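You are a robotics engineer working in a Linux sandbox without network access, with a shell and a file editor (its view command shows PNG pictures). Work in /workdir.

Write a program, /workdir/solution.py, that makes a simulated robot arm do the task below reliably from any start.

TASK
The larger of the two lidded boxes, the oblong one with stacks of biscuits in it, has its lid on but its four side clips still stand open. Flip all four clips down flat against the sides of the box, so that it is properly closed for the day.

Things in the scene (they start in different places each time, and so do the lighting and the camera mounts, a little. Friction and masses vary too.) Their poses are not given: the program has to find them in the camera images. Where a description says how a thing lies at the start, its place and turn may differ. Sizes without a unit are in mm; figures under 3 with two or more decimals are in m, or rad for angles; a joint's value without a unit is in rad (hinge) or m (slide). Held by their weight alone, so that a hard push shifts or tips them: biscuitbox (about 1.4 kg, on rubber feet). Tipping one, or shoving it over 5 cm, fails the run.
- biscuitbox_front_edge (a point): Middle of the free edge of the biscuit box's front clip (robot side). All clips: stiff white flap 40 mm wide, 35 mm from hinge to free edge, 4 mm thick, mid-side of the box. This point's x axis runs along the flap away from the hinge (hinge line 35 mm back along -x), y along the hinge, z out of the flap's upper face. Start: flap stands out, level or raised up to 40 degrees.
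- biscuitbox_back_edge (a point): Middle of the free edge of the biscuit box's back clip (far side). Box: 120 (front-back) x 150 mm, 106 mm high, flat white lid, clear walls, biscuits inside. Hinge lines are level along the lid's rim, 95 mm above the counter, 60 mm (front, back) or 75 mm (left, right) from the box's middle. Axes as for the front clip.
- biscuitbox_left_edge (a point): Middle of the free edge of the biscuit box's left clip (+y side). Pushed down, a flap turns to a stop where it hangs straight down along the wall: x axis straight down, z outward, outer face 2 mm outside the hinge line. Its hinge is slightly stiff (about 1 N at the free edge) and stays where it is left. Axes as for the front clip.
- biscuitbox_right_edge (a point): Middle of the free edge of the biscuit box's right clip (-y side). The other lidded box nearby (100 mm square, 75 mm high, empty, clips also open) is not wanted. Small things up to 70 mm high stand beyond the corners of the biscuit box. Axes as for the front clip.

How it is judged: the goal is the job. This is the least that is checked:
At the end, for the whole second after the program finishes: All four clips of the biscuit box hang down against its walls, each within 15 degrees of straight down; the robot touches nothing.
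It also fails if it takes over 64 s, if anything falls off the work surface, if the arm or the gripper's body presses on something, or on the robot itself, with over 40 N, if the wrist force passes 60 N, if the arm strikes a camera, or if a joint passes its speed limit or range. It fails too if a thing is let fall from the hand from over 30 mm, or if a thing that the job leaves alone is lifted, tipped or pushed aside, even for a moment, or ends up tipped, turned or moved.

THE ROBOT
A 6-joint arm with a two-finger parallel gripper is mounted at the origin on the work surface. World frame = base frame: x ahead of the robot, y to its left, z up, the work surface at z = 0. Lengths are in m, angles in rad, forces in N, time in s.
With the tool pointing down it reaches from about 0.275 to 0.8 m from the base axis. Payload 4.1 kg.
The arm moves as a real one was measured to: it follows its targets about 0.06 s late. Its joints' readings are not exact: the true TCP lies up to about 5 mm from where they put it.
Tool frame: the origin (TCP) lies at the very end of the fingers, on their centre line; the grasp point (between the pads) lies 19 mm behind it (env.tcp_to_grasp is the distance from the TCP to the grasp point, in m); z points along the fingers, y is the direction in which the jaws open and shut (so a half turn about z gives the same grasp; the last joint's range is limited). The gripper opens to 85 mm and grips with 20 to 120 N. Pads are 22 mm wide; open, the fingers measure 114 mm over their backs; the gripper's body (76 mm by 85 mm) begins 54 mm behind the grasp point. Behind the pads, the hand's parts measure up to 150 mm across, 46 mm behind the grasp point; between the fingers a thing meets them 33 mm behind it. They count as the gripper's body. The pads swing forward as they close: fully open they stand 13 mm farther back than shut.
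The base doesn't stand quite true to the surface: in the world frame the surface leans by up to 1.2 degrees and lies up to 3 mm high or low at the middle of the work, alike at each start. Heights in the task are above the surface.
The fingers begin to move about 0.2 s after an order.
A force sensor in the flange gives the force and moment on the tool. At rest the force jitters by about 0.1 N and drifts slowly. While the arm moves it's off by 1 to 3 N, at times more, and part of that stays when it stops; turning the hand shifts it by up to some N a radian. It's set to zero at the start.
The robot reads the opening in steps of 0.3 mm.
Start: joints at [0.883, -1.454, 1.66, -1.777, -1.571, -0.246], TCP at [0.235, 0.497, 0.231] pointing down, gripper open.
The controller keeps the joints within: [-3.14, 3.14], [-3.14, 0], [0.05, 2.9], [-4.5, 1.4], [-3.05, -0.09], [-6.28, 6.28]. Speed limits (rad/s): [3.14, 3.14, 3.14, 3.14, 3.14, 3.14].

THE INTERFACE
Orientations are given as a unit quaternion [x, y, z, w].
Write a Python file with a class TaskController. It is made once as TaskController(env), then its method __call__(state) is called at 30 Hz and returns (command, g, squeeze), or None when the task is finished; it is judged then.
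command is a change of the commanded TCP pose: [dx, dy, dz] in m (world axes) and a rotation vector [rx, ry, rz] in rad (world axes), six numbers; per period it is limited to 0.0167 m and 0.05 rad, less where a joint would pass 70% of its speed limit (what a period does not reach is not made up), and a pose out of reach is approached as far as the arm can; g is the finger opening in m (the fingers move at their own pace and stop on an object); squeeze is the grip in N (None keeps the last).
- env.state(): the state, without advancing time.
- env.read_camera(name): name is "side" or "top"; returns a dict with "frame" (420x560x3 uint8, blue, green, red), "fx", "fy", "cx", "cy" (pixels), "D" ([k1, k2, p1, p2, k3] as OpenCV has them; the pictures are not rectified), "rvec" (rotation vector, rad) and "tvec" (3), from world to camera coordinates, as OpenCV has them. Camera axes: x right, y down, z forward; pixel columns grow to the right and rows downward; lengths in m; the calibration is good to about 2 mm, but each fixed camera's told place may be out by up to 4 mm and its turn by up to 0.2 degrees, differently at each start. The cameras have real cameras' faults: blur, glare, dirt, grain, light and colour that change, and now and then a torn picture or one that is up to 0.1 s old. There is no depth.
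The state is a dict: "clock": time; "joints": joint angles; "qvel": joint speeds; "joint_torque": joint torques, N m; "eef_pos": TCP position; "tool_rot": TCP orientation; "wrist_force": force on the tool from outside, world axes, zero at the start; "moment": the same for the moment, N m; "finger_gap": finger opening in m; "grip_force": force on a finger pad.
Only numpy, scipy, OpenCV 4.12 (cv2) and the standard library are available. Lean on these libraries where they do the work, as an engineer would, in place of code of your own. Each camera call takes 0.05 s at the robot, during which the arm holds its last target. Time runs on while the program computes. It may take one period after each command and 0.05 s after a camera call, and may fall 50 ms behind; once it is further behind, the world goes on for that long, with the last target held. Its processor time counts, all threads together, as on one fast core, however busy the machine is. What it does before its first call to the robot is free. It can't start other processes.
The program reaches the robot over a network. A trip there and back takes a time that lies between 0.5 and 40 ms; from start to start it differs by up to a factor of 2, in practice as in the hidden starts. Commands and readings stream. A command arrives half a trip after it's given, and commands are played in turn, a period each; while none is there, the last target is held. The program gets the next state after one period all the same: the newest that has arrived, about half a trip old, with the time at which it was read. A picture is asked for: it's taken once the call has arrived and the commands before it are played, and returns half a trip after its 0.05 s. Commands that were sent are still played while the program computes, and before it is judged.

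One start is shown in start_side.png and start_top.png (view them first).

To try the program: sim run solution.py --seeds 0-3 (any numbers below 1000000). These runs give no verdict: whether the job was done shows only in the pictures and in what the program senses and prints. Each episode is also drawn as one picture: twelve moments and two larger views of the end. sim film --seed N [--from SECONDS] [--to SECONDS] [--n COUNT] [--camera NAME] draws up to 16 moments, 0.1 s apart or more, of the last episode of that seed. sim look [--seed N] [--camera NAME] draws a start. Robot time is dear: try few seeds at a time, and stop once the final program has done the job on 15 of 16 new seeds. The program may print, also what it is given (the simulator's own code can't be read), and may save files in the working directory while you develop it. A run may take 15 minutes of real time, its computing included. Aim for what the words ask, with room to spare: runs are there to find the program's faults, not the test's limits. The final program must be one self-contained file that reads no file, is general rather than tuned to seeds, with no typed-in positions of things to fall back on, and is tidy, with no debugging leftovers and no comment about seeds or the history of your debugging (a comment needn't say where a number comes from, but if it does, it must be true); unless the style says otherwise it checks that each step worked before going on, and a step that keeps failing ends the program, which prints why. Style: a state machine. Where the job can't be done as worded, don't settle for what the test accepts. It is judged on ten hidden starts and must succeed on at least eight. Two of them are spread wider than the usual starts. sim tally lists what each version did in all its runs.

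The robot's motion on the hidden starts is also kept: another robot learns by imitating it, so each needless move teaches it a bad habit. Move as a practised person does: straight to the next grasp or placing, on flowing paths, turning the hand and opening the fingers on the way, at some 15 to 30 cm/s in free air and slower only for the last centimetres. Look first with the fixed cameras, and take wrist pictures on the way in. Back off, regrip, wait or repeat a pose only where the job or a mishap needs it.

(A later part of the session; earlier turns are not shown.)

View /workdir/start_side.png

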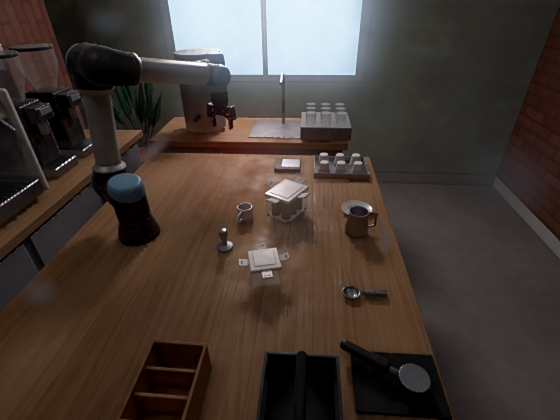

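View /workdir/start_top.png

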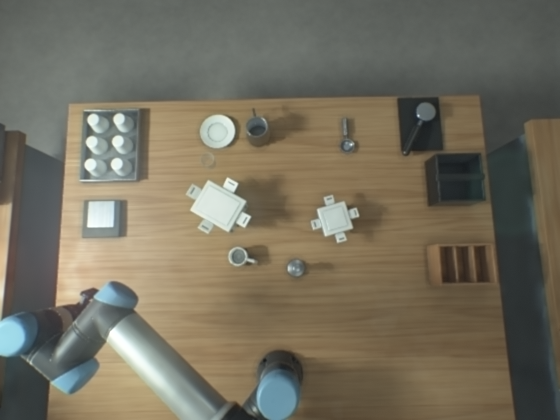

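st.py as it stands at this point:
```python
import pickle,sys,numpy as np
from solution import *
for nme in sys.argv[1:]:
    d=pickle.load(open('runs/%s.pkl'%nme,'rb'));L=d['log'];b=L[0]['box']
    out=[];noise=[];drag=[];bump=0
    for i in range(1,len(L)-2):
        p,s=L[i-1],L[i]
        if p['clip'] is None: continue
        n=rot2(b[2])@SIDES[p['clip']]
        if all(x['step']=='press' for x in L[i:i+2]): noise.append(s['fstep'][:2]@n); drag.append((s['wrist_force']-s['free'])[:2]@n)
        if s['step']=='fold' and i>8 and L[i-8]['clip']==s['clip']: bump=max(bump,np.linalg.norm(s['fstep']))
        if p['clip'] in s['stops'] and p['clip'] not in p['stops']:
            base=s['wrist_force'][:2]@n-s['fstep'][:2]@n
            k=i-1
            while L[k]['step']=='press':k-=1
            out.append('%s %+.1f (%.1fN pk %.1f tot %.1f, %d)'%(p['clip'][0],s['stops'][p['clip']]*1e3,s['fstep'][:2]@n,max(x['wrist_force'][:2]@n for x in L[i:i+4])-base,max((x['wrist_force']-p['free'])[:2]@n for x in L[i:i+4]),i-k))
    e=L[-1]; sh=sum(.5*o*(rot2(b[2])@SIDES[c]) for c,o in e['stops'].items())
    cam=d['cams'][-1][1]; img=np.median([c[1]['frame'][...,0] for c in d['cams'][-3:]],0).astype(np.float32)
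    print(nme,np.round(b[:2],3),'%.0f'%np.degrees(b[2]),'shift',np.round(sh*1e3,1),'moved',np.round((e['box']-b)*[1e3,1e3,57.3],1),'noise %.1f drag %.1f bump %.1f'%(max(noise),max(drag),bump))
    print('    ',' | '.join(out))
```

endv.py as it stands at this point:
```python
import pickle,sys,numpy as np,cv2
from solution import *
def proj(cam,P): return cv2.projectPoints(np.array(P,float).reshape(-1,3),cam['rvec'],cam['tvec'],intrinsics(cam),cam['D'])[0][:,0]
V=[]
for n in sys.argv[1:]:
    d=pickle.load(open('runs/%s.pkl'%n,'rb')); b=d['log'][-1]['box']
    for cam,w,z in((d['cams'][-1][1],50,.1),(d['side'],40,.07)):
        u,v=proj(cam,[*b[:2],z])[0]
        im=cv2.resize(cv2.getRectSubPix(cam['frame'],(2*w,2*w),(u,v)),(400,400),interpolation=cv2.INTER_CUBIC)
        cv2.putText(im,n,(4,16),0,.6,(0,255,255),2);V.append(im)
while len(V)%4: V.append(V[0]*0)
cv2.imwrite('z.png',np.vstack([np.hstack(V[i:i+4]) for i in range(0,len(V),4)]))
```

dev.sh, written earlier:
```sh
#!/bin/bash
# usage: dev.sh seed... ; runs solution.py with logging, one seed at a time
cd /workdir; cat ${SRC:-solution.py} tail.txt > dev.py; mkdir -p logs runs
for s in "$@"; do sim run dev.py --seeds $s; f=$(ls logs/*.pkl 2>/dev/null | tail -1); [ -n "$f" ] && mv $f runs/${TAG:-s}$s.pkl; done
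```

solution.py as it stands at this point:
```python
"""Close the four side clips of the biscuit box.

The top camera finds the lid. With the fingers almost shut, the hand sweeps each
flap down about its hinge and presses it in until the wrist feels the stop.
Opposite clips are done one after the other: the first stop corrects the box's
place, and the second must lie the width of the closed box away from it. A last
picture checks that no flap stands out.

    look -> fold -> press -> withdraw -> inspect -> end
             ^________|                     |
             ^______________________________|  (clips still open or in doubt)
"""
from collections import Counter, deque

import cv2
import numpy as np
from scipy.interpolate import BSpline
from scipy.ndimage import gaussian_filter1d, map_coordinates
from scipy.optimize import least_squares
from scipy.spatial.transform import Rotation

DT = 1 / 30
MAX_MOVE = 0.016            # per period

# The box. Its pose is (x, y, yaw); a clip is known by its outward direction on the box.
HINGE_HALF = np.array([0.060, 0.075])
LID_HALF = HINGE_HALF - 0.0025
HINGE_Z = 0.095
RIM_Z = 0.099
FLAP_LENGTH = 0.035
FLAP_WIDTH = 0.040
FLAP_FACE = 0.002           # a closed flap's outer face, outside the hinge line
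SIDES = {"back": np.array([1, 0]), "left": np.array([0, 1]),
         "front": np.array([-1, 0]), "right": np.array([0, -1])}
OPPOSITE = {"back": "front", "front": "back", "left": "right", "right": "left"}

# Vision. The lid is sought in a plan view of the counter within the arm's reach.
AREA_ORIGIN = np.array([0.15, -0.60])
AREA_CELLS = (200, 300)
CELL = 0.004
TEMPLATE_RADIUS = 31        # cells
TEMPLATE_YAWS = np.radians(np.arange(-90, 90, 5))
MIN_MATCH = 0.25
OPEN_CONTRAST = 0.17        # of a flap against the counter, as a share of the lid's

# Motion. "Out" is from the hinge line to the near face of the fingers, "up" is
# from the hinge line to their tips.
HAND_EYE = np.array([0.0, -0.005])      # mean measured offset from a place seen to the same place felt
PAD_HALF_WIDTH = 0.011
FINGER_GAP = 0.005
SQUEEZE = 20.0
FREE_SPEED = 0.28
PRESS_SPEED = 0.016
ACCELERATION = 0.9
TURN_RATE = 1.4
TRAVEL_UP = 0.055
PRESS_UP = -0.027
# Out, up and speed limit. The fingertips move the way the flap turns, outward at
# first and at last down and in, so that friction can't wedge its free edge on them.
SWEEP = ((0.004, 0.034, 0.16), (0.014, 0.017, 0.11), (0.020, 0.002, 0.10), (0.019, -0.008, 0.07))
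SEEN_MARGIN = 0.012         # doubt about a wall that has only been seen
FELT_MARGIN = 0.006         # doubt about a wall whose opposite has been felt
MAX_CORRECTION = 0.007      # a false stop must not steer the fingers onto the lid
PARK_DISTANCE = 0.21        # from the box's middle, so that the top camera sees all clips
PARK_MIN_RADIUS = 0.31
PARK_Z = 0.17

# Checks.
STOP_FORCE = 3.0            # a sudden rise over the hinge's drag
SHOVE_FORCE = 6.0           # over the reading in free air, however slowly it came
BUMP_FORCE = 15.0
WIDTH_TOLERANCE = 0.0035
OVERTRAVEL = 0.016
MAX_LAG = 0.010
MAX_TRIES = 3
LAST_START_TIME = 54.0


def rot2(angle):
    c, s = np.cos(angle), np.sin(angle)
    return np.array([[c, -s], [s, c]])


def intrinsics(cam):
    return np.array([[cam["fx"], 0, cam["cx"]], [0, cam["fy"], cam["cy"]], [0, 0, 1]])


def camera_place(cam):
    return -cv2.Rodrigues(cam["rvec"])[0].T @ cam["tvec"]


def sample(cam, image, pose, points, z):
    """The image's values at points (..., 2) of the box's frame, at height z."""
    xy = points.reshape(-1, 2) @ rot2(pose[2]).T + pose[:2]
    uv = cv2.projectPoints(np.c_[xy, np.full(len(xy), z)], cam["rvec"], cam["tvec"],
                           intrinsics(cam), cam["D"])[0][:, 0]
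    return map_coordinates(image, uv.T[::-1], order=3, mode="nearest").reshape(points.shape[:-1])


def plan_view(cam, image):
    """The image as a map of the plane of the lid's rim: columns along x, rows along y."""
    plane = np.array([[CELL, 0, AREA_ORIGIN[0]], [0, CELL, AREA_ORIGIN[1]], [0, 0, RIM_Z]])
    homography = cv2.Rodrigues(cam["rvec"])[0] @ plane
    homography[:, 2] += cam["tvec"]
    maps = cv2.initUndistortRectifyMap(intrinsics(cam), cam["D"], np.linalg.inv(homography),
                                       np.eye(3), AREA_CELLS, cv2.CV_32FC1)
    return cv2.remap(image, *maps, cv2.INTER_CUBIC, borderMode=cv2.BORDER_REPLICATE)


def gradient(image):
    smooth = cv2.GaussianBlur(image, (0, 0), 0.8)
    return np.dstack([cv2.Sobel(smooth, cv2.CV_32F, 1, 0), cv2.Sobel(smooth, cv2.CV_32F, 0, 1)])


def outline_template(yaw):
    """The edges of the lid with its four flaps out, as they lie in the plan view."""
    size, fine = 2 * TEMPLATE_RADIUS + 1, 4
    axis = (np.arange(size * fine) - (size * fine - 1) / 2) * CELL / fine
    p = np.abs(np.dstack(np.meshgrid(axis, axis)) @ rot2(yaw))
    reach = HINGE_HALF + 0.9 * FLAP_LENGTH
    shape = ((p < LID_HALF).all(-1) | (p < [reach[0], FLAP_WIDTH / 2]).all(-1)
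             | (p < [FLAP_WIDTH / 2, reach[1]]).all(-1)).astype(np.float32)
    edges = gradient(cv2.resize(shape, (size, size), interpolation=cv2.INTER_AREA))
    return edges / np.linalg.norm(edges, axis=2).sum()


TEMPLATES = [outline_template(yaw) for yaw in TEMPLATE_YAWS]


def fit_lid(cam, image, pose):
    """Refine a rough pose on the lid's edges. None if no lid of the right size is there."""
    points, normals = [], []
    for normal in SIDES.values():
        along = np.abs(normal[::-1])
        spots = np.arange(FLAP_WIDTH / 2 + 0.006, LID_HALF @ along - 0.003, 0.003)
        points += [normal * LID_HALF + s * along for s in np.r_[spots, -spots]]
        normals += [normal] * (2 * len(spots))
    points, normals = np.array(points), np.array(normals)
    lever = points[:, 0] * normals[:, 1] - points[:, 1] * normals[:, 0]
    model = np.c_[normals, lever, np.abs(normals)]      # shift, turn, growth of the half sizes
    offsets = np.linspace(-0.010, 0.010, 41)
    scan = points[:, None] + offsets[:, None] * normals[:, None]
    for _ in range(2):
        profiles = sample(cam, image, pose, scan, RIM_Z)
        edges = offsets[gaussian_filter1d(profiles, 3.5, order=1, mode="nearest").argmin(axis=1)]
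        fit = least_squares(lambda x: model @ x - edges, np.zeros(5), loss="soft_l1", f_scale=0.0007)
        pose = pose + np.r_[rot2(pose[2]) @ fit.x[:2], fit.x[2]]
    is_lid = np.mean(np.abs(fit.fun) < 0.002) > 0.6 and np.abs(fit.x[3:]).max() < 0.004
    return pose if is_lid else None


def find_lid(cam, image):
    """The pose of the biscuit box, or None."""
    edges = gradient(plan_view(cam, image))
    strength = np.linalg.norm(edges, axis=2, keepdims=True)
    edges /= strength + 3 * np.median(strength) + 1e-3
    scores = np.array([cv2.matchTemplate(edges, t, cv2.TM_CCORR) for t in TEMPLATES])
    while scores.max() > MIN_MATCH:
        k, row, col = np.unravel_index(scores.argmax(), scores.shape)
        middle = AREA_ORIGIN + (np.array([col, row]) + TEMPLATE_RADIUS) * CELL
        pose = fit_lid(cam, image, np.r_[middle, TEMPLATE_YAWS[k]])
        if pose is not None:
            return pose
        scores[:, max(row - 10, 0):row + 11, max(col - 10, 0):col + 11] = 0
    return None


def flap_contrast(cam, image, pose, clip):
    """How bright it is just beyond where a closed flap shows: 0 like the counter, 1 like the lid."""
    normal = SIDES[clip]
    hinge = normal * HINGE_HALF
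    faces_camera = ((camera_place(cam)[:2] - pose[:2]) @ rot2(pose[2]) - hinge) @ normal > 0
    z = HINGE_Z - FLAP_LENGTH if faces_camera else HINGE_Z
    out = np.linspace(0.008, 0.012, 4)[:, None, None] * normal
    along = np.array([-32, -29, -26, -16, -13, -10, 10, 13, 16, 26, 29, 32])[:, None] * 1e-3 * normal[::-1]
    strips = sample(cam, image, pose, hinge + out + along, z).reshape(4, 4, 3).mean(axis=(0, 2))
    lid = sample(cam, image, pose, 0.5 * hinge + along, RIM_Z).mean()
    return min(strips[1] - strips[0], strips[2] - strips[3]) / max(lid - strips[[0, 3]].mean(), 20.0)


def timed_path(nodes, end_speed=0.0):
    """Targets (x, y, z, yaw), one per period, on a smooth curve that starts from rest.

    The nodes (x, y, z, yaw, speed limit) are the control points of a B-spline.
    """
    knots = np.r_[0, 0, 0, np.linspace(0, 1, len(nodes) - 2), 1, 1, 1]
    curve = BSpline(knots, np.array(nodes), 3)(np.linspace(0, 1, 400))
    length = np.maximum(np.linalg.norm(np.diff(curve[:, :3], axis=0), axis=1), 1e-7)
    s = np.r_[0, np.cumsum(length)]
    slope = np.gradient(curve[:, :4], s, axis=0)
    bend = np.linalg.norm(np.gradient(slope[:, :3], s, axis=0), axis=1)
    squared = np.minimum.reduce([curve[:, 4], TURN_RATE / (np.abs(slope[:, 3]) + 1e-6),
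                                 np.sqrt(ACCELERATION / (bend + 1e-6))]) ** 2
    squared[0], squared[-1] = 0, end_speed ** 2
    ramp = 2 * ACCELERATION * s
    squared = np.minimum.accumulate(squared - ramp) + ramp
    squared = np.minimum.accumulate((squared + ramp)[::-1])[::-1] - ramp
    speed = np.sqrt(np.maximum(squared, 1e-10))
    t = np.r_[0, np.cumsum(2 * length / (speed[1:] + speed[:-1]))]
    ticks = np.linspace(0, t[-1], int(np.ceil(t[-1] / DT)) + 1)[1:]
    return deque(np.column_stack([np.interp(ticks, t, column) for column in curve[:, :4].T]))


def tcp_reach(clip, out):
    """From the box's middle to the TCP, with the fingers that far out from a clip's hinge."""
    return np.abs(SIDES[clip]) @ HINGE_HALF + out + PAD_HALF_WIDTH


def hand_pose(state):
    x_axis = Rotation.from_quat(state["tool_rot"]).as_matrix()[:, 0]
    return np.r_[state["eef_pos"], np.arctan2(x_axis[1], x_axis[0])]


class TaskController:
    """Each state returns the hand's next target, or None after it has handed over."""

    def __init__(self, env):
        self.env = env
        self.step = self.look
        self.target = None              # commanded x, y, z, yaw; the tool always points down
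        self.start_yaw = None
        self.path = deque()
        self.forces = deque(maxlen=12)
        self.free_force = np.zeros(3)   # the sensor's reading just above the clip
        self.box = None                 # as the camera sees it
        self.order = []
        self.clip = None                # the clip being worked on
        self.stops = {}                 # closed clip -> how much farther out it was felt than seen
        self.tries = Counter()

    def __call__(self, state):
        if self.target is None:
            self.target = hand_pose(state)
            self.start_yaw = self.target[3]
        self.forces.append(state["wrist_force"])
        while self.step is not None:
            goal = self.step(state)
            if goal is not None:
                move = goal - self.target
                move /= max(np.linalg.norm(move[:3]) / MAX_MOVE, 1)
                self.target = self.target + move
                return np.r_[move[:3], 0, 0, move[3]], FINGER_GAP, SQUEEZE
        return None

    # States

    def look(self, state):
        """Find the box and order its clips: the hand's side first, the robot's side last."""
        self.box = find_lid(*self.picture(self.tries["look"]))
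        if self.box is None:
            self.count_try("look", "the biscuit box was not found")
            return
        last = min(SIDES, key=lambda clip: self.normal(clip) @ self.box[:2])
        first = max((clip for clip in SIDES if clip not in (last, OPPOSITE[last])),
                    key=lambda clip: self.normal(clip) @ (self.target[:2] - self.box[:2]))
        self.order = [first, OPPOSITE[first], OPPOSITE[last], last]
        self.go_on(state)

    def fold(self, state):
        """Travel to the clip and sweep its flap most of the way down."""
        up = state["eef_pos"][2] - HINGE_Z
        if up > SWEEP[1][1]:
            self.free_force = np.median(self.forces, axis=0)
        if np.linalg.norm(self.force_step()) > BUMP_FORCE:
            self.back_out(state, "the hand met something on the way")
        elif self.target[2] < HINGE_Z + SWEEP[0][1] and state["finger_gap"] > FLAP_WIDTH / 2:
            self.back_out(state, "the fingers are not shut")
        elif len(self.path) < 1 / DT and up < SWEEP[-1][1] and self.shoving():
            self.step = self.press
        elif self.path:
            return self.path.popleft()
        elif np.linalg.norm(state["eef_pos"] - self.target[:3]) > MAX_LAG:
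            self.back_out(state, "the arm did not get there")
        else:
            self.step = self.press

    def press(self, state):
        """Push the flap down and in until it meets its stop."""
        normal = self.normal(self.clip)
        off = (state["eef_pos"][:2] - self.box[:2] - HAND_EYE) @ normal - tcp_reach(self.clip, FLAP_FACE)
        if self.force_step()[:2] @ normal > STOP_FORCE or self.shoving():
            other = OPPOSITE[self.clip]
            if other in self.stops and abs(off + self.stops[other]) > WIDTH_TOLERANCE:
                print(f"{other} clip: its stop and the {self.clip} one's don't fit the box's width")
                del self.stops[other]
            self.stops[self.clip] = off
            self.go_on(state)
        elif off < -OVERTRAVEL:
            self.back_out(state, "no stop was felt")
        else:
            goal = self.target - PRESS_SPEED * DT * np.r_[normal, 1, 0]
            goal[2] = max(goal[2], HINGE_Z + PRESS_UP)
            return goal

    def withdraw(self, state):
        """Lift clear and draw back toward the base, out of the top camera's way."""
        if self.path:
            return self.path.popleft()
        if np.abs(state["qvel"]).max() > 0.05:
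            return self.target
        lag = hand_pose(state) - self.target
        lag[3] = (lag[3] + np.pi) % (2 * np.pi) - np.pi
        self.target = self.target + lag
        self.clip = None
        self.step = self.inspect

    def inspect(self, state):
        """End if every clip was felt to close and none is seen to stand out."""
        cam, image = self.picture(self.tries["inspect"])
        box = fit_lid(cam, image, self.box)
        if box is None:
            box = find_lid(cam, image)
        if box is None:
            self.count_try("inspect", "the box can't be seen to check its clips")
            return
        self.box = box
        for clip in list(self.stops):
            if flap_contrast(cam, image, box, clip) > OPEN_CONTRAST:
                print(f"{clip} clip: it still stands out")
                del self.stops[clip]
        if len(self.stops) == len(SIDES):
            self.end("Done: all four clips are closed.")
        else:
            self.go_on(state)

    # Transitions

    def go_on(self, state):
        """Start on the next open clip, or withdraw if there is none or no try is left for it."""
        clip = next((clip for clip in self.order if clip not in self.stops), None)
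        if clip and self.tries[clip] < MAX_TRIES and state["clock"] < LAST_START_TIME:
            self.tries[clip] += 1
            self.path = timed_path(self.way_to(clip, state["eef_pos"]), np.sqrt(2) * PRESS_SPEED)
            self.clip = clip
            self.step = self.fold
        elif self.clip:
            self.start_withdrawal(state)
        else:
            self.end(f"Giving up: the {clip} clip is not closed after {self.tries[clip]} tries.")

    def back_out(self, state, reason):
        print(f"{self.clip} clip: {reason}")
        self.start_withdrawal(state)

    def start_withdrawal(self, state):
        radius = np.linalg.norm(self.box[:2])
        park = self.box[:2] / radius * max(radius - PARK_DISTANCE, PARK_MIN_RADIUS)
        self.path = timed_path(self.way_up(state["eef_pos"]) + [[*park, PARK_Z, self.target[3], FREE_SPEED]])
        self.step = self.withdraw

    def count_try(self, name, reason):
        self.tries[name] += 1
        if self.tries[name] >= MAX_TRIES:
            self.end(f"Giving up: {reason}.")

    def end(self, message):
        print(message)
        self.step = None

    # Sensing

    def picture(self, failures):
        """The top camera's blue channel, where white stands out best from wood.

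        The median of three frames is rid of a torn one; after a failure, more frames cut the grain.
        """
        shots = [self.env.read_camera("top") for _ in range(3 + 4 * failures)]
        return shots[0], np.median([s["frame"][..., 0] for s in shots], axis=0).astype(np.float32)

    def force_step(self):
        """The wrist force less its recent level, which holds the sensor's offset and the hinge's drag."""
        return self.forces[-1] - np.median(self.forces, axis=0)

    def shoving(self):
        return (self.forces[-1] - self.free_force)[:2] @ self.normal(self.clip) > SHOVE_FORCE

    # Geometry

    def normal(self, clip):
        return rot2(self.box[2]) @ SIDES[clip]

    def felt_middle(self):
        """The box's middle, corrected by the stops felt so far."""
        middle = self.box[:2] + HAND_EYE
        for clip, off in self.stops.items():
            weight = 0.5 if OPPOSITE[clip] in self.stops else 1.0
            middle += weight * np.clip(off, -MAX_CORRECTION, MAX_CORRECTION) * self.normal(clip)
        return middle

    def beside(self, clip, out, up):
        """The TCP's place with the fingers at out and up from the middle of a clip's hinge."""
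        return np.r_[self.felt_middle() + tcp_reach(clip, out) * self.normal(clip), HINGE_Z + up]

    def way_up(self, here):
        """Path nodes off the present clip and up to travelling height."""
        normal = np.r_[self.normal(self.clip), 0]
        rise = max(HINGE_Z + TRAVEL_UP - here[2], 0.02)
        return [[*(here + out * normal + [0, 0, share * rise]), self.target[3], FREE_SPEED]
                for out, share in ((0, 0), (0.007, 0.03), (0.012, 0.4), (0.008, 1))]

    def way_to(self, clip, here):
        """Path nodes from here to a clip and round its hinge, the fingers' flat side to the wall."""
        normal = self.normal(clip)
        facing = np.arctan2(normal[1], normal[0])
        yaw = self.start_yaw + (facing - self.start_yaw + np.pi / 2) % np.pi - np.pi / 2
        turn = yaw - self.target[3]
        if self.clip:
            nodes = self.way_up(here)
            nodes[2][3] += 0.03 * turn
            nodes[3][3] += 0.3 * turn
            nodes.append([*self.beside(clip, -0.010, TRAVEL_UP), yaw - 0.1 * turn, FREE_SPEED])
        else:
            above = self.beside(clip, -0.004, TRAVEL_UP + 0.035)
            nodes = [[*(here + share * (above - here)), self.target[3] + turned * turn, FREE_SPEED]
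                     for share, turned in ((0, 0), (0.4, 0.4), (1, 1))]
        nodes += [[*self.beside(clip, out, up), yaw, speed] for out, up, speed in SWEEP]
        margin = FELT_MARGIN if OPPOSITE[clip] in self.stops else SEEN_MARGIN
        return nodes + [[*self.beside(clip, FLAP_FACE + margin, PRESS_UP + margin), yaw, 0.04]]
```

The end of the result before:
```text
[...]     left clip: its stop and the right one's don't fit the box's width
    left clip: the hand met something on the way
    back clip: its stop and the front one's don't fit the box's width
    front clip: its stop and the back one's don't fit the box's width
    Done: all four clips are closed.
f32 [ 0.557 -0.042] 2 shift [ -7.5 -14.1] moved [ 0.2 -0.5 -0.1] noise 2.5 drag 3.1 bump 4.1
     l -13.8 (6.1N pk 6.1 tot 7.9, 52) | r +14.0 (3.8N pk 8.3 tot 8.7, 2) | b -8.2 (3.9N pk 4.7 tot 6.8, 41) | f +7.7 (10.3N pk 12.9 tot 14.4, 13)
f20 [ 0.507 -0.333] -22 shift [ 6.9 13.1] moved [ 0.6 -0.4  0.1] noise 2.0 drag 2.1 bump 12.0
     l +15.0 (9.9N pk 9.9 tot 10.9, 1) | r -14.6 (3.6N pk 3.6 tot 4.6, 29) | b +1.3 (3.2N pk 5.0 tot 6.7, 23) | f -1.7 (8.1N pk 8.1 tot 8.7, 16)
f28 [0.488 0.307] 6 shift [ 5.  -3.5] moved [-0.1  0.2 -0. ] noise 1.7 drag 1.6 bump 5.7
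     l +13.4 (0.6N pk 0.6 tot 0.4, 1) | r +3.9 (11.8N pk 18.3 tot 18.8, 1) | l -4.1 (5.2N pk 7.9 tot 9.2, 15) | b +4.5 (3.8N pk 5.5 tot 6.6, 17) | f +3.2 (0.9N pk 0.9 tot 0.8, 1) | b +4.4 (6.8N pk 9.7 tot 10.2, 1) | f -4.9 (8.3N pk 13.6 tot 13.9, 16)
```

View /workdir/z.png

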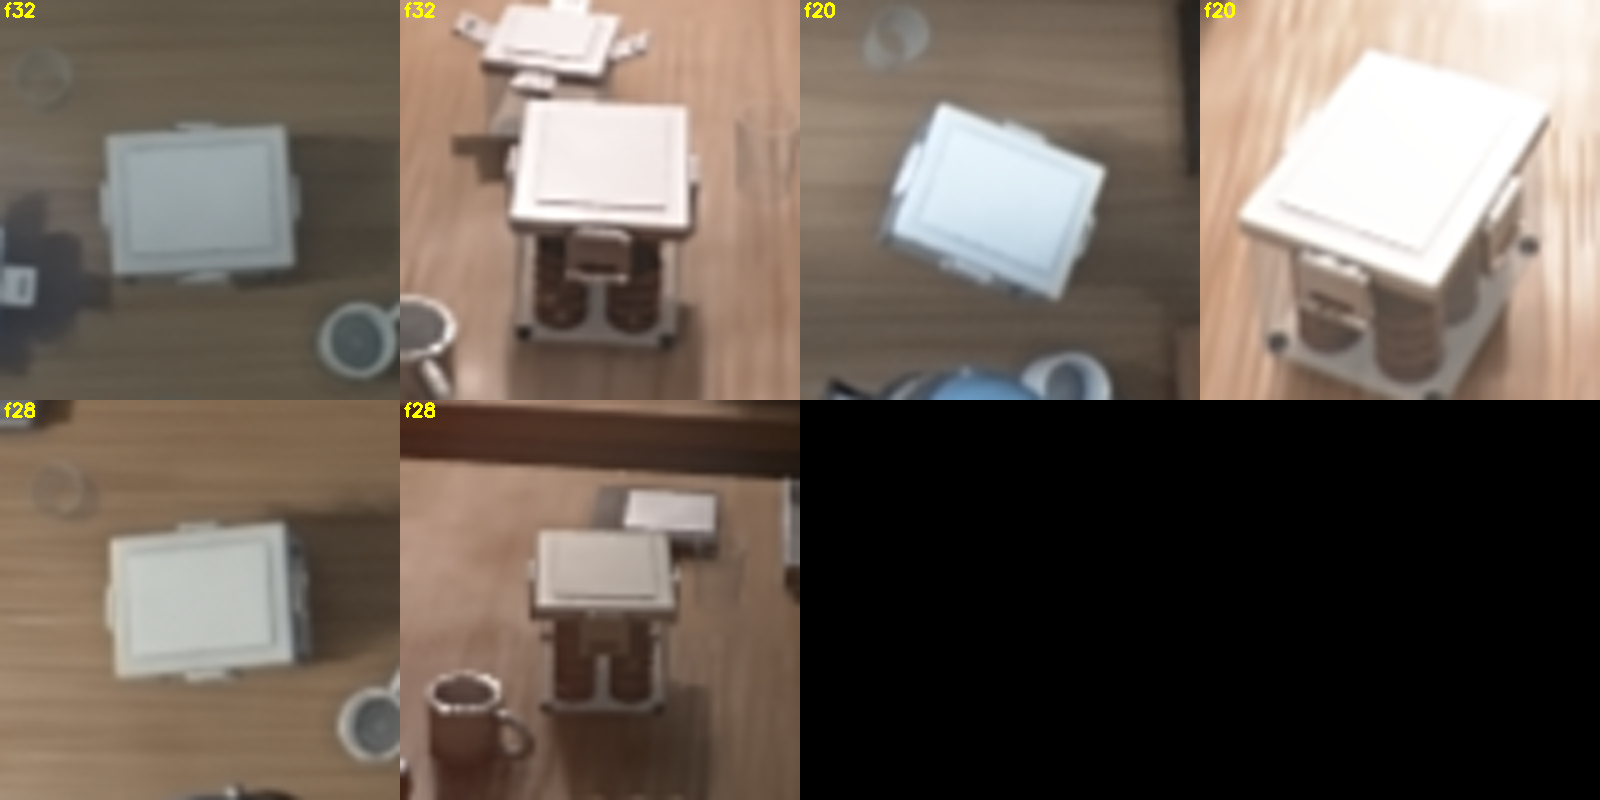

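```bash
cd /workdir; python3 - <<'E'
s=open('solution.py').read()
def rep(a,b):
    global s
    assert s.count(a)==1,a
    s=s.replace(a,b)
a=s.index('        up = state["eef_pos"][2] - HINGE_Z'); b=s.index('        elif self.path:\n            return self.path.popleft()\n        elif np.linalg')
s=s[:a]+'''        up = state["eef_pos"][2] - HINGE_Z
        if up > SWEEP[1][1]:
            self.free_force = np.median(self.forces, axis=0)
        under_way = state["clock"] > self.set_off + RELEASE_TIME
        if under_way and up < SWEEP[-1][1] and self.shoving():
            self.step = self.press
        elif under_way and np.linalg.norm(self.force_step()) > BUMP_FORCE:
            self.back_out(state, "the hand met something on the way")
        elif self.target[2] < HINGE_Z + SWEEP[0][1] and state["finger_gap"] > FLAP_WIDTH / 2:
            self.back_out(state, "the fingers are not shut")
'''+s[b:]
rep('''            self.clip = clip
''','''            self.clip, self.set_off = clip, state["clock"]
''')
rep('''        self.stops = {} ''','''        self.set_off = 0.0              # when the hand set off for it
        self.stops = {} ''')
rep('''BUMP_FORCE = 15.0
''','''BUMP_FORCE = 15.0
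RELEASE_TIME = 0.3          # for the last press to fade from the force reading
''')
open('solution.py','w').write(s)
t=s.replace("if self.force_step()[:2] @ normal > STOP_FORCE or self.shoving():","""if self.force_step()[:2] @ normal > STOP_FORCE and not hasattr(self,'_c'+self.clip): setattr(self,'_c'+self.clip,off)
        if off < getattr(self,'_c'+self.clip,-1)-0.003:""").replace("PRESS_SPEED * DT * np.r_[normal, 1, 0]","PRESS_SPEED * DT * np.r_[normal, 5, 0]").replace("WIDTH_TOLERANCE = 0.0035","WIDTH_TOLERANCE = 0.02").replace("FELT_MARGIN = 0.006","FELT_MARGIN = 0.012")
open('f4.py','w').write(t)
E
F='grep -v -e drawn -e ^1.run -e printed'
SRC=f4.py TAG=p ./dev.sh 20 | $F; python3 - <<'E'
import pickle,numpy as np
from solution import *
L=pickle.load(open('/workdir/runs/p20.pkl','rb'))['log']
for c in SIDES:
    n=rot2(L[0]['box'][2])@SIDES[c]
    print(c,[round(float((s['wrist_force']-s['free'])[:2]@n),1) for s in L if s['clip']==c and s['step']=='press'][-14:])
print((L[-1]['box']-L[0]['box'])*1e3)
E
```

```text
seed 20: ran (16.63 s, 0.1 s of it while the program computed)
  peaks (forces smoothed over 0.04 s; joint_speed as a share of its limit): {'wrist_N': 5.85, 'joint_speed': 0.51}
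    Done: all four clips are closed.
back [2.1, 2.2, 1.8, 1.8, 1.9, 1.5, 1.8, 1.3, 5.3, 4.5, 4.8, 4.4, 4.4, 4.8]
left [2.8, 2.6, 1.9, 2.5, 2.1, 2.2, 2.5, 7.3, 6.6, 6.9, 6.3, 6.5, 6.3, 5.9]
front [1.8, 1.4, 1.8, 2.1, 2.1, 2.4, 2.0, 5.7, 6.5, 5.9, 5.6, 5.4, 6.1, 5.7]
right [1.6, 1.9, 1.8, 1.6, 2.0, 1.7, 1.3, 5.6, 4.7, 4.7, 4.2, 4.0, 4.1, 4.1]
[ 0.18715481  0.35472721 11.15626343]
```

```bash
cd /workdir; cat > sig.py <<'E'
import pickle,sys,numpy as np
from solution import *
N=[]
for nme in sys.argv[1:]:
    L=pickle.load(open('runs/%s.pkl'%nme,'rb'))['log'];b=L[0]['box']
    for i in range(1,len(L)-3):
        p,s=L[i-1],L[i]
        if p['clip'] is None: continue
        n=rot2(b[2])@SIDES[p['clip']]
        if all(x['step']=='press' for x in L[i:i+2]): N.append([s['fstep'][:2]@n,s['fstep'][2],(s['wrist_force']-s['free'])[:2]@n,(s['wrist_force']-s['free'])[2]])
        if p['clip'] in s['stops'] and p['clip'] not in p['stops']:
            base=s['wrist_force']-s['fstep']
            print(nme,p['clip'],'h %.0f'%(1e3*(s['eef_pos'][2]-HINGE_Z)),' '.join('(%.1f %.1f)'%((x['wrist_force']-base)[:2]@n,(x['wrist_force']-base)[2]) for x in L[i-2:i+3]))
N=np.array(N);print(len(N))
for k,v in dict(r=N[:,0],z=N[:,1],comb=.85*N[:,0]+.53*N[:,1],rfree=N[:,2],cfree=.85*N[:,2]+.53*N[:,3]).items(): print(k,'%.2f %.2f'%(v.mean(),v.std()),np.round(np.sort(v)[-5:],1))
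E
python3 sig.py s1 s6 s7 s11 f32 f20
```

```text
s1 left h -27 (0.6 0.0) (0.6 0.3) (7.3 2.9) (6.2 3.2) (3.2 0.7)
s1 right h -23 (-0.1 -1.6) (2.5 1.6) (6.5 5.4) (9.4 7.9) (7.9 6.5)
s1 back h -27 (0.4 -0.4) (1.5 0.6) (7.4 -0.4) (5.3 -1.0) (2.9 -1.8)
s1 front h -27 (-0.3 0.1) (0.0 1.1) (12.1 12.3) (12.8 14.7) (8.6 8.6)
s6 left h -27 (-0.4 -1.2) (0.2 -1.5) (3.6 -2.0) (5.5 -1.8) (3.3 -2.9)
s6 right h -27 (-0.7 -0.4) (-0.2 -0.4) (6.3 5.6) (10.3 4.6) (6.4 1.2)
s6 back h -24 (0.1 -0.5) (0.8 -0.2) (5.4 5.5) (7.3 8.3) (6.6 6.4)
s6 front h -27 (-0.2 -0.1) (0.0 0.2) (12.7 11.6) (13.1 11.9) (8.5 6.7)
s7 left h -27 (-0.4 -0.1) (-0.2 -0.9) (3.5 -0.9) (6.3 -0.8) (3.9 -2.1)
s7 right h -27 (0.2 -0.6) (0.1 -0.3) (5.7 4.4) (9.3 3.8) (5.9 0.7)
s7 back h -26 (0.3 -0.4) (0.3 0.0) (5.6 5.6) (7.3 8.3) (6.1 7.2)
s7 front h -27 (-0.7 -0.9) (-0.5 -0.6) (11.4 10.7) (12.9 13.4) (8.2 6.8)
s11 front h -27 (0.1 0.0) (1.9 0.3) (4.5 2.4) (4.6 2.3) (2.3 -0.3)
s11 back h -26 (0.1 -0.2) (0.4 -0.5) (5.9 4.5) (8.6 5.9) (5.5 3.5)
s11 left h -27 (0.5 -0.5) (0.9 -0.4) (5.2 -1.0) (4.4 -0.7) (3.1 -1.7)
s11 right h -26 (-0.3 0.0) (0.3 -0.5) (6.5 5.1) (7.0 6.2) (5.3 4.4)
f32 left h -27 (0.0 0.1) (-0.0 -0.4) (6.1 0.8) (4.3 0.9) (-1.6 0.2)
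f32 right h -20 (0.5 -0.9) (1.9 -1.3) (3.8 0.6) (8.3 5.4) (1.1 -2.6)
f32 back h -27 (0.2 -0.6) (0.5 -0.5) (3.9 -0.7) (4.7 1.7) (-0.1 -0.6)
f32 front h -26 (-0.0 -0.4) (-0.1 -0.5) (10.3 10.4) (12.9 12.6) (0.7 -1.0)
f20 left h -11 (4.5 3.6) (4.7 4.8) (9.9 8.6) (6.8 6.5) (-0.9 -1.6)
f20 right h -27 (-0.0 -0.4) (1.9 -1.1) (3.6 -1.6) (2.2 -1.1) (-2.1 1.2)
f20 back h -26 (0.4 -0.1) (0.0 -0.2) (3.2 2.5) (5.0 6.0) (1.1 0.4)
f20 front h -27 (0.1 -1.0) (2.8 1.6) (8.1 6.0) (4.9 4.5) (-2.2 -1.3)
449
r 0.38 0.59 [1.9 2.  2.  2.2 2.5]
z -0.28 0.69 [1.6 1.7 1.7 1.8 2.1]
comb 0.18 0.50 [1.3 1.4 1.4 1.4 1.4]
rfree 1.17 0.79 [3.  3.1 3.1 3.1 3.3]
cfree 1.45 0.57 [2.6 2.7 2.7 2.7 3. ]
```

```bash
cd /workdir; python3 - <<'E'
s=open('solution.py').read()
def rep(a,b):
    global s
    assert s.count(a)==1,a
    s=s.replace(a,b)
rep("PRESS_SPEED = 0.016","PRESS_SPEED = 0.02")
rep("PRESS_UP = -0.027\n","")
rep('''SEEN_MARGIN =''','''# The press goes on downward too: that holds the box on its feet, so that the stop is felt clearly.
PRESS_SLOPE = 0.65
STOP_UP = -0.023            # where the press is to meet the stop
SEEN_MARGIN =''')
rep('''        normal = self.normal(self.clip)
        off = (state["eef_pos"][:2] - self.box[:2] - HAND_EYE) @ normal - tcp_reach(self.clip, FLAP_FACE)
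        if self.force_step()[:2] @ normal > STOP_FORCE or self.shoving():''','''        place = state["eef_pos"][:2] - self.box[:2] - HAND_EYE
        off = place @ self.normal(self.clip) - tcp_reach(self.clip, FLAP_FACE)
        if -self.force_step() @ self.press_direction() > STOP_FORCE or self.shoving():''')
rep('''            goal = self.target - PRESS_SPEED * DT * np.r_[normal, 1, 0]
            goal[2] = max(goal[2], HINGE_Z + PRESS_UP)
            return goal
''','''            return self.target + np.r_[PRESS_SPEED * DT * self.press_direction(), 0]
''')
rep("np.sqrt(2) * PRESS_SPEED","PRESS_SPEED")
rep("return (self.forces[-1] - self.free_force)[:2] @ self.normal(self.clip) > SHOVE_FORCE","return (self.free_force - self.forces[-1]) @ self.press_direction() > SHOVE_FORCE")
rep('''    def felt_middle(self):''','''    def press_direction(self):
        return -np.r_[self.normal(self.clip), PRESS_SLOPE] / np.hypot(1, PRESS_SLOPE)

    def felt_middle(self):''')
rep("FLAP_FACE + margin, PRESS_UP + margin), yaw, 0.04]]","FLAP_FACE + margin, STOP_UP + PRESS_SLOPE * margin), yaw, 0.04]]")
rep("MAX_CORRECTION = 0.007 ","MAX_CORRECTION = 0.008 ")
open('solution.py','w').write(s)
t=open('st.py').read()
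t=t.replace("n=rot2(b[2])@SIDES[p['clip']]","n=np.r_[rot2(b[2])@SIDES[p['clip']],.65]/np.hypot(1,.65)").replace("[:2]@n","@n")
open('st.py','w').write(t)
E
sed -n 1,80p solution.py; sed -n '/^class Task/,$p' solution.py; awk 'length>110' solution.py
F='grep -v -e drawn -e ^1.run -e printed'; ./dev.sh 20 30 40 25 | $F; python3 st.py s20 s30 s40 s25; python3 endv.py s20 s30 s40 s25
```

View /workdir/z.png

```text
"""Close the four side clips of the biscuit box.

The top camera finds the lid. With the fingers almost shut, the hand sweeps each
flap down about its hinge and presses it in until the wrist feels the stop.
Opposite clips are done one after the other: the first stop corrects the box's
place, and the second must lie the width of the closed box away from it. A last
picture checks that no flap stands out.

    look -> fold -> press -> withdraw -> inspect -> end
             ^________|                     |
             ^______________________________|  (clips still open or in doubt)
"""
from collections import Counter, deque

import cv2
import numpy as np
from scipy.interpolate import BSpline
from scipy.ndimage import gaussian_filter1d, map_coordinates
from scipy.optimize import least_squares
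from scipy.spatial.transform import Rotation

DT = 1 / 30
MAX_MOVE = 0.016            # per period

# The box. Its pose is (x, y, yaw); a clip is known by its outward direction on the box.
HINGE_HALF = np.array([0.060, 0.075])
LID_HALF = HINGE_HALF - 0.0025
HINGE_Z = 0.095
RIM_Z = 0.099
FLAP_LENGTH = 0.035
FLAP_WIDTH = 0.040
FLAP_FACE = 0.002           # a closed flap's outer face, outside the hinge line
SIDES = {"back": np.array([1, 0]), "left": np.array([0, 1]),
         "front": np.array([-1, 0]), "right": np.array([0, -1])}
OPPOSITE = {"back": "front", "front": "back", "left": "right", "right": "left"}

# Vision. The lid is sought in a plan view of the counter within the arm's reach.
AREA_ORIGIN = np.array([0.15, -0.60])
AREA_CELLS = (200, 300)
CELL = 0.004
TEMPLATE_RADIUS = 31        # cells
TEMPLATE_YAWS = np.radians(np.arange(-90, 90, 5))
MIN_MATCH = 0.25
OPEN_CONTRAST = 0.17        # of a flap against the counter, as a share of the lid's

# Motion. "Out" is from the hinge line to the near face of the fingers, "up" is
# from the hinge line to their tips.
HAND_EYE = np.array([0.0, -0.005])      # mean measured offset from a place seen to the same place felt
PAD_HALF_WIDTH = 0.011
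FINGER_GAP = 0.005
SQUEEZE = 20.0
FREE_SPEED = 0.28
PRESS_SPEED = 0.02
ACCELERATION = 0.9
TURN_RATE = 1.4
TRAVEL_UP = 0.055
# Out, up and speed limit. The fingertips move the way the flap turns, outward at
# first and at last down and in, so that friction can't wedge its free edge on them.
SWEEP = ((0.004, 0.034, 0.16), (0.014, 0.017, 0.11), (0.020, 0.002, 0.10), (0.019, -0.008, 0.07))
# The press goes on downward too: that holds the box on its feet, so that the stop is felt clearly.
PRESS_SLOPE = 0.65
STOP_UP = -0.023            # where the press is to meet the stop
SEEN_MARGIN = 0.012         # doubt about a wall that has only been seen
FELT_MARGIN = 0.006         # doubt about a wall whose opposite has been felt
MAX_CORRECTION = 0.008      # a false stop must not steer the fingers onto the lid
PARK_DISTANCE = 0.21        # from the box's middle, so that the top camera sees all clips
PARK_MIN_RADIUS = 0.31
PARK_Z = 0.17

# Checks.
STOP_FORCE = 3.0            # a sudden rise over the hinge's drag
SHOVE_FORCE = 6.0           # over the reading in free air, however slowly it came
BUMP_FORCE = 15.0
RELEASE_TIME = 0.3          # for the last press to fade from the force reading
WIDTH_TOLERANCE = 0.0035
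OVERTRAVEL = 0.016
MAX_LAG = 0.010
MAX_TRIES = 3
LAST_START_TIME = 54.0

class TaskController:
    """Each state returns the hand's next target, or None after it has handed over."""

    def __init__(self, env):
        self.env = env
        self.step = self.look
        self.target = None              # commanded x, y, z, yaw; the tool always points down
        self.start_yaw = None
        self.path = deque()
        self.forces = deque(maxlen=12)
        self.free_force = np.zeros(3)   # the sensor's reading just above the clip
        self.box = None                 # as the camera sees it
        self.order = []
        self.clip = None                # the clip being worked on
        self.set_off = 0.0              # when the hand set off for it
        self.stops = {}                 # closed clip -> how much farther out it was felt than seen
        self.tries = Counter()

    def __call__(self, state):
        if self.target is None:
            self.target = hand_pose(state)
            self.start_yaw = self.target[3]
        self.forces.append(state["wrist_force"])
        while self.step is not None:
            goal = self.step(state)
            if goal is not None:
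                move = goal - self.target
                move /= max(np.linalg.norm(move[:3]) / MAX_MOVE, 1)
                self.target = self.target + move
                return np.r_[move[:3], 0, 0, move[3]], FINGER_GAP, SQUEEZE
        return None

    # States

    def look(self, state):
        """Find the box and order its clips: the hand's side first, the robot's side last."""
        self.box = find_lid(*self.picture(self.tries["look"]))
        if self.box is None:
            self.count_try("look", "the biscuit box was not found")
            return
        last = min(SIDES, key=lambda clip: self.normal(clip) @ self.box[:2])
        first = max((clip for clip in SIDES if clip not in (last, OPPOSITE[last])),
                    key=lambda clip: self.normal(clip) @ (self.target[:2] - self.box[:2]))
        self.order = [first, OPPOSITE[first], OPPOSITE[last], last]
        self.go_on(state)

    def fold(self, state):
        """Travel to the clip and sweep its flap most of the way down."""
        up = state["eef_pos"][2] - HINGE_Z
        if up > SWEEP[1][1]:
            self.free_force = np.median(self.forces, axis=0)
        under_way = state["clock"] > self.set_off + RELEASE_TIME
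        if under_way and up < SWEEP[-1][1] and self.shoving():
            self.step = self.press
        elif under_way and np.linalg.norm(self.force_step()) > BUMP_FORCE:
            self.back_out(state, "the hand met something on the way")
        elif self.target[2] < HINGE_Z + SWEEP[0][1] and state["finger_gap"] > FLAP_WIDTH / 2:
            self.back_out(state, "the fingers are not shut")
        elif self.path:
            return self.path.popleft()
        elif np.linalg.norm(state["eef_pos"] - self.target[:3]) > MAX_LAG:
            self.back_out(state, "the arm did not get there")
        else:
            self.step = self.press

    def press(self, state):
        """Push the flap down and in until it meets its stop."""
        place = state["eef_pos"][:2] - self.box[:2] - HAND_EYE
        off = place @ self.normal(self.clip) - tcp_reach(self.clip, FLAP_FACE)
        if -self.force_step() @ self.press_direction() > STOP_FORCE or self.shoving():
            other = OPPOSITE[self.clip]
            if other in self.stops and abs(off + self.stops[other]) > WIDTH_TOLERANCE:
                print(f"{other} clip: its stop and the {self.clip} one's don't fit the box's width")
                del self.stops[other]
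            self.stops[self.clip] = off
            self.go_on(state)
        elif off < -OVERTRAVEL:
            self.back_out(state, "no stop was felt")
        else:
            return self.target + np.r_[PRESS_SPEED * DT * self.press_direction(), 0]

    def withdraw(self, state):
        """Lift clear and draw back toward the base, out of the top camera's way."""
        if self.path:
            return self.path.popleft()
        if np.abs(state["qvel"]).max() > 0.05:
            return self.target
        lag = hand_pose(state) - self.target
        lag[3] = (lag[3] + np.pi) % (2 * np.pi) - np.pi
        self.target = self.target + lag
        self.clip = None
        self.step = self.inspect

    def inspect(self, state):
        """End if every clip was felt to close and none is seen to stand out."""
        cam, image = self.picture(self.tries["inspect"])
        box = fit_lid(cam, image, self.box)
        if box is None:
            box = find_lid(cam, image)
        if box is None:
            self.count_try("inspect", "the box can't be seen to check its clips")
            return
        self.box = box
        for clip in list(self.stops):
            if flap_contrast(cam, image, box, clip) > OPEN_CONTRAST:
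                print(f"{clip} clip: it still stands out")
                del self.stops[clip]
        if len(self.stops) == len(SIDES):
            self.end("Done: all four clips are closed.")
        else:
            self.go_on(state)

    # Transitions

    def go_on(self, state):
        """Start on the next open clip, or withdraw if there is none or no try is left for it."""
        clip = next((clip for clip in self.order if clip not in self.stops), None)
        if clip and self.tries[clip] < MAX_TRIES and state["clock"] < LAST_START_TIME:
            self.tries[clip] += 1
            self.path = timed_path(self.way_to(clip, state["eef_pos"]), PRESS_SPEED)
            self.clip, self.set_off = clip, state["clock"]
            self.step = self.fold
        elif self.clip:
            self.start_withdrawal(state)
        else:
            self.end(f"Giving up: the {clip} clip is not closed after {self.tries[clip]} tries.")

    def back_out(self, state, reason):
        print(f"{self.clip} clip: {reason}")
        self.start_withdrawal(state)

    def start_withdrawal(self, state):
        radius = np.linalg.norm(self.box[:2])
        park = self.box[:2] / radius * max(radius - PARK_DISTANCE, PARK_MIN_RADIUS)
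        self.path = timed_path(self.way_up(state["eef_pos"]) + [[*park, PARK_Z, self.target[3], FREE_SPEED]])
        self.step = self.withdraw

    def count_try(self, name, reason):
        self.tries[name] += 1
        if self.tries[name] >= MAX_TRIES:
            self.end(f"Giving up: {reason}.")

    def end(self, message):
        print(message)
        self.step = None

    # Sensing

    def picture(self, failures):
        """The top camera's blue channel, where white stands out best from wood.

        The median of three frames is rid of a torn one; after a failure, more frames cut the grain.
        """
        shots = [self.env.read_camera("top") for _ in range(3 + 4 * failures)]
        return shots[0], np.median([s["frame"][..., 0] for s in shots], axis=0).astype(np.float32)

    def force_step(self):
        """The wrist force less its recent level, which holds the sensor's offset and the hinge's drag."""
        return self.forces[-1] - np.median(self.forces, axis=0)

    def shoving(self):
        return (self.free_force - self.forces[-1]) @ self.press_direction() > SHOVE_FORCE

    # Geometry

    def normal(self, clip):
        return rot2(self.box[2]) @ SIDES[clip]

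    def press_direction(self):
        return -np.r_[self.normal(self.clip), PRESS_SLOPE] / np.hypot(1, PRESS_SLOPE)

    def felt_middle(self):
        """The box's middle, corrected by the stops felt so far."""
        middle = self.box[:2] + HAND_EYE
        for clip, off in self.stops.items():
            weight = 0.5 if OPPOSITE[clip] in self.stops else 1.0
            middle += weight * np.clip(off, -MAX_CORRECTION, MAX_CORRECTION) * self.normal(clip)
        return middle

    def beside(self, clip, out, up):
        """The TCP's place with the fingers at out and up from the middle of a clip's hinge."""
        return np.r_[self.felt_middle() + tcp_reach(clip, out) * self.normal(clip), HINGE_Z + up]

    def way_up(self, here):
        """Path nodes off the present clip and up to travelling height."""
        normal = np.r_[self.normal(self.clip), 0]
        rise = max(HINGE_Z + TRAVEL_UP - here[2], 0.02)
        return [[*(here + out * normal + [0, 0, share * rise]), self.target[3], FREE_SPEED]
                for out, share in ((0, 0), (0.007, 0.03), (0.012, 0.4), (0.008, 1))]

    def way_to(self, clip, here):
        """Path nodes from here to a clip and round its hinge, the fingers' flat side to the wall."""
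        normal = self.normal(clip)
        facing = np.arctan2(normal[1], normal[0])
        yaw = self.start_yaw + (facing - self.start_yaw + np.pi / 2) % np.pi - np.pi / 2
        turn = yaw - self.target[3]
        if self.clip:
            nodes = self.way_up(here)
            nodes[2][3] += 0.03 * turn
            nodes[3][3] += 0.3 * turn
            nodes.append([*self.beside(clip, -0.010, TRAVEL_UP), yaw - 0.1 * turn, FREE_SPEED])
        else:
            above = self.beside(clip, -0.004, TRAVEL_UP + 0.035)
            nodes = [[*(here + share * (above - here)), self.target[3] + turned * turn, FREE_SPEED]
                     for share, turned in ((0, 0), (0.4, 0.4), (1, 1))]
        nodes += [[*self.beside(clip, out, up), yaw, speed] for out, up, speed in SWEEP]
        margin = FELT_MARGIN if OPPOSITE[clip] in self.stops else SEEN_MARGIN
        return nodes + [[*self.beside(clip, FLAP_FACE + margin, STOP_UP + PRESS_SLOPE * margin), yaw, 0.04]]
seed 20: ran (15.2 s, 0.1 s of it while the program computed)
  peaks (forces smoothed over 0.04 s; joint_speed as a share of its limit): {'wrist_N': 9.87, 'joint_speed': 0.51}
    Done: all four clips are closed.
seed 30: ran (12.91 s, 0.1 s of it while the program computed)
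  peaks (forces smoothed over 0.04 s; joint_speed as a share of its limit): {'wrist_N': 23.37, 'joint_speed': 0.52}
    Done: all four clips are closed.
seed 40: ran (14.55 s, 0.09 s of it while the program computed)
  peaks (forces smoothed over 0.04 s; joint_speed as a share of its limit): {'wrist_N': 13.18, 'joint_speed': 0.42}
    Done: all four clips are closed.
seed 25: ran (14.0 s, 0.1 s of it while the program computed)
  peaks (forces smoothed over 0.04 s; joint_speed as a share of its limit): {'wrist_N': 14.0, 'joint_speed': 0.42}
    Done: all four clips are closed.
s20 [ 0.507 -0.333] -22 shift [-2.  5.] moved [0.3 0.  0. ] noise 2.2 drag 3.3 bump 3.7
     l +3.8 (7.1N pk 9.7 tot 12.5, 18) | r -4.0 (7.9N pk 10.6 tot 12.6, 15) | b -3.8 (7.0N pk 7.0 tot 9.2, 32) | f +3.7 (9.4N pk 9.4 tot 11.0, 14)
s30 [0.471 0.288] 31 shift [5. 2.] moved [0.5 0.3 0. ] noise 2.5 drag 3.9 bump 3.0
     l -1.0 (10.2N pk 16.0 tot 18.2, 27) | r +0.7 (7.6N pk 12.7 tot 13.8, 15) | b +5.1 (4.2N pk 8.1 tot 11.1, 16) | f -5.5 (20.9N pk 26.3 tot 28.2, 15)
s40 [ 0.523 -0.208] -44 shift [5.5 2.6] moved [0.  0.5 0.2] noise 1.4 drag 3.1 bump 3.2
     l +5.5 (7.4N pk 10.4 tot 13.3, 15) | r -5.9 (11.5N pk 14.5 tot 16.4, 15) | b +1.9 (7.4N pk 9.2 tot 11.3, 22) | f -2.4 (16.8N pk 16.8 tot 18.9, 15)
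s25 [0.621 0.099] -27 shift [4.3 0.2] moved [ 0.6  0.2 -0.1] noise 1.3 drag 3.0 bump 3.3
     l +1.9 (8.1N pk 10.6 tot 13.0, 22) | r -2.3 (14.0N pk 14.3 tot 15.2, 15) | b +3.5 (7.4N pk 8.9 tot 11.3, 19) | f -4.1 (13.6N pk 13.6 tot 15.5, 15)
```

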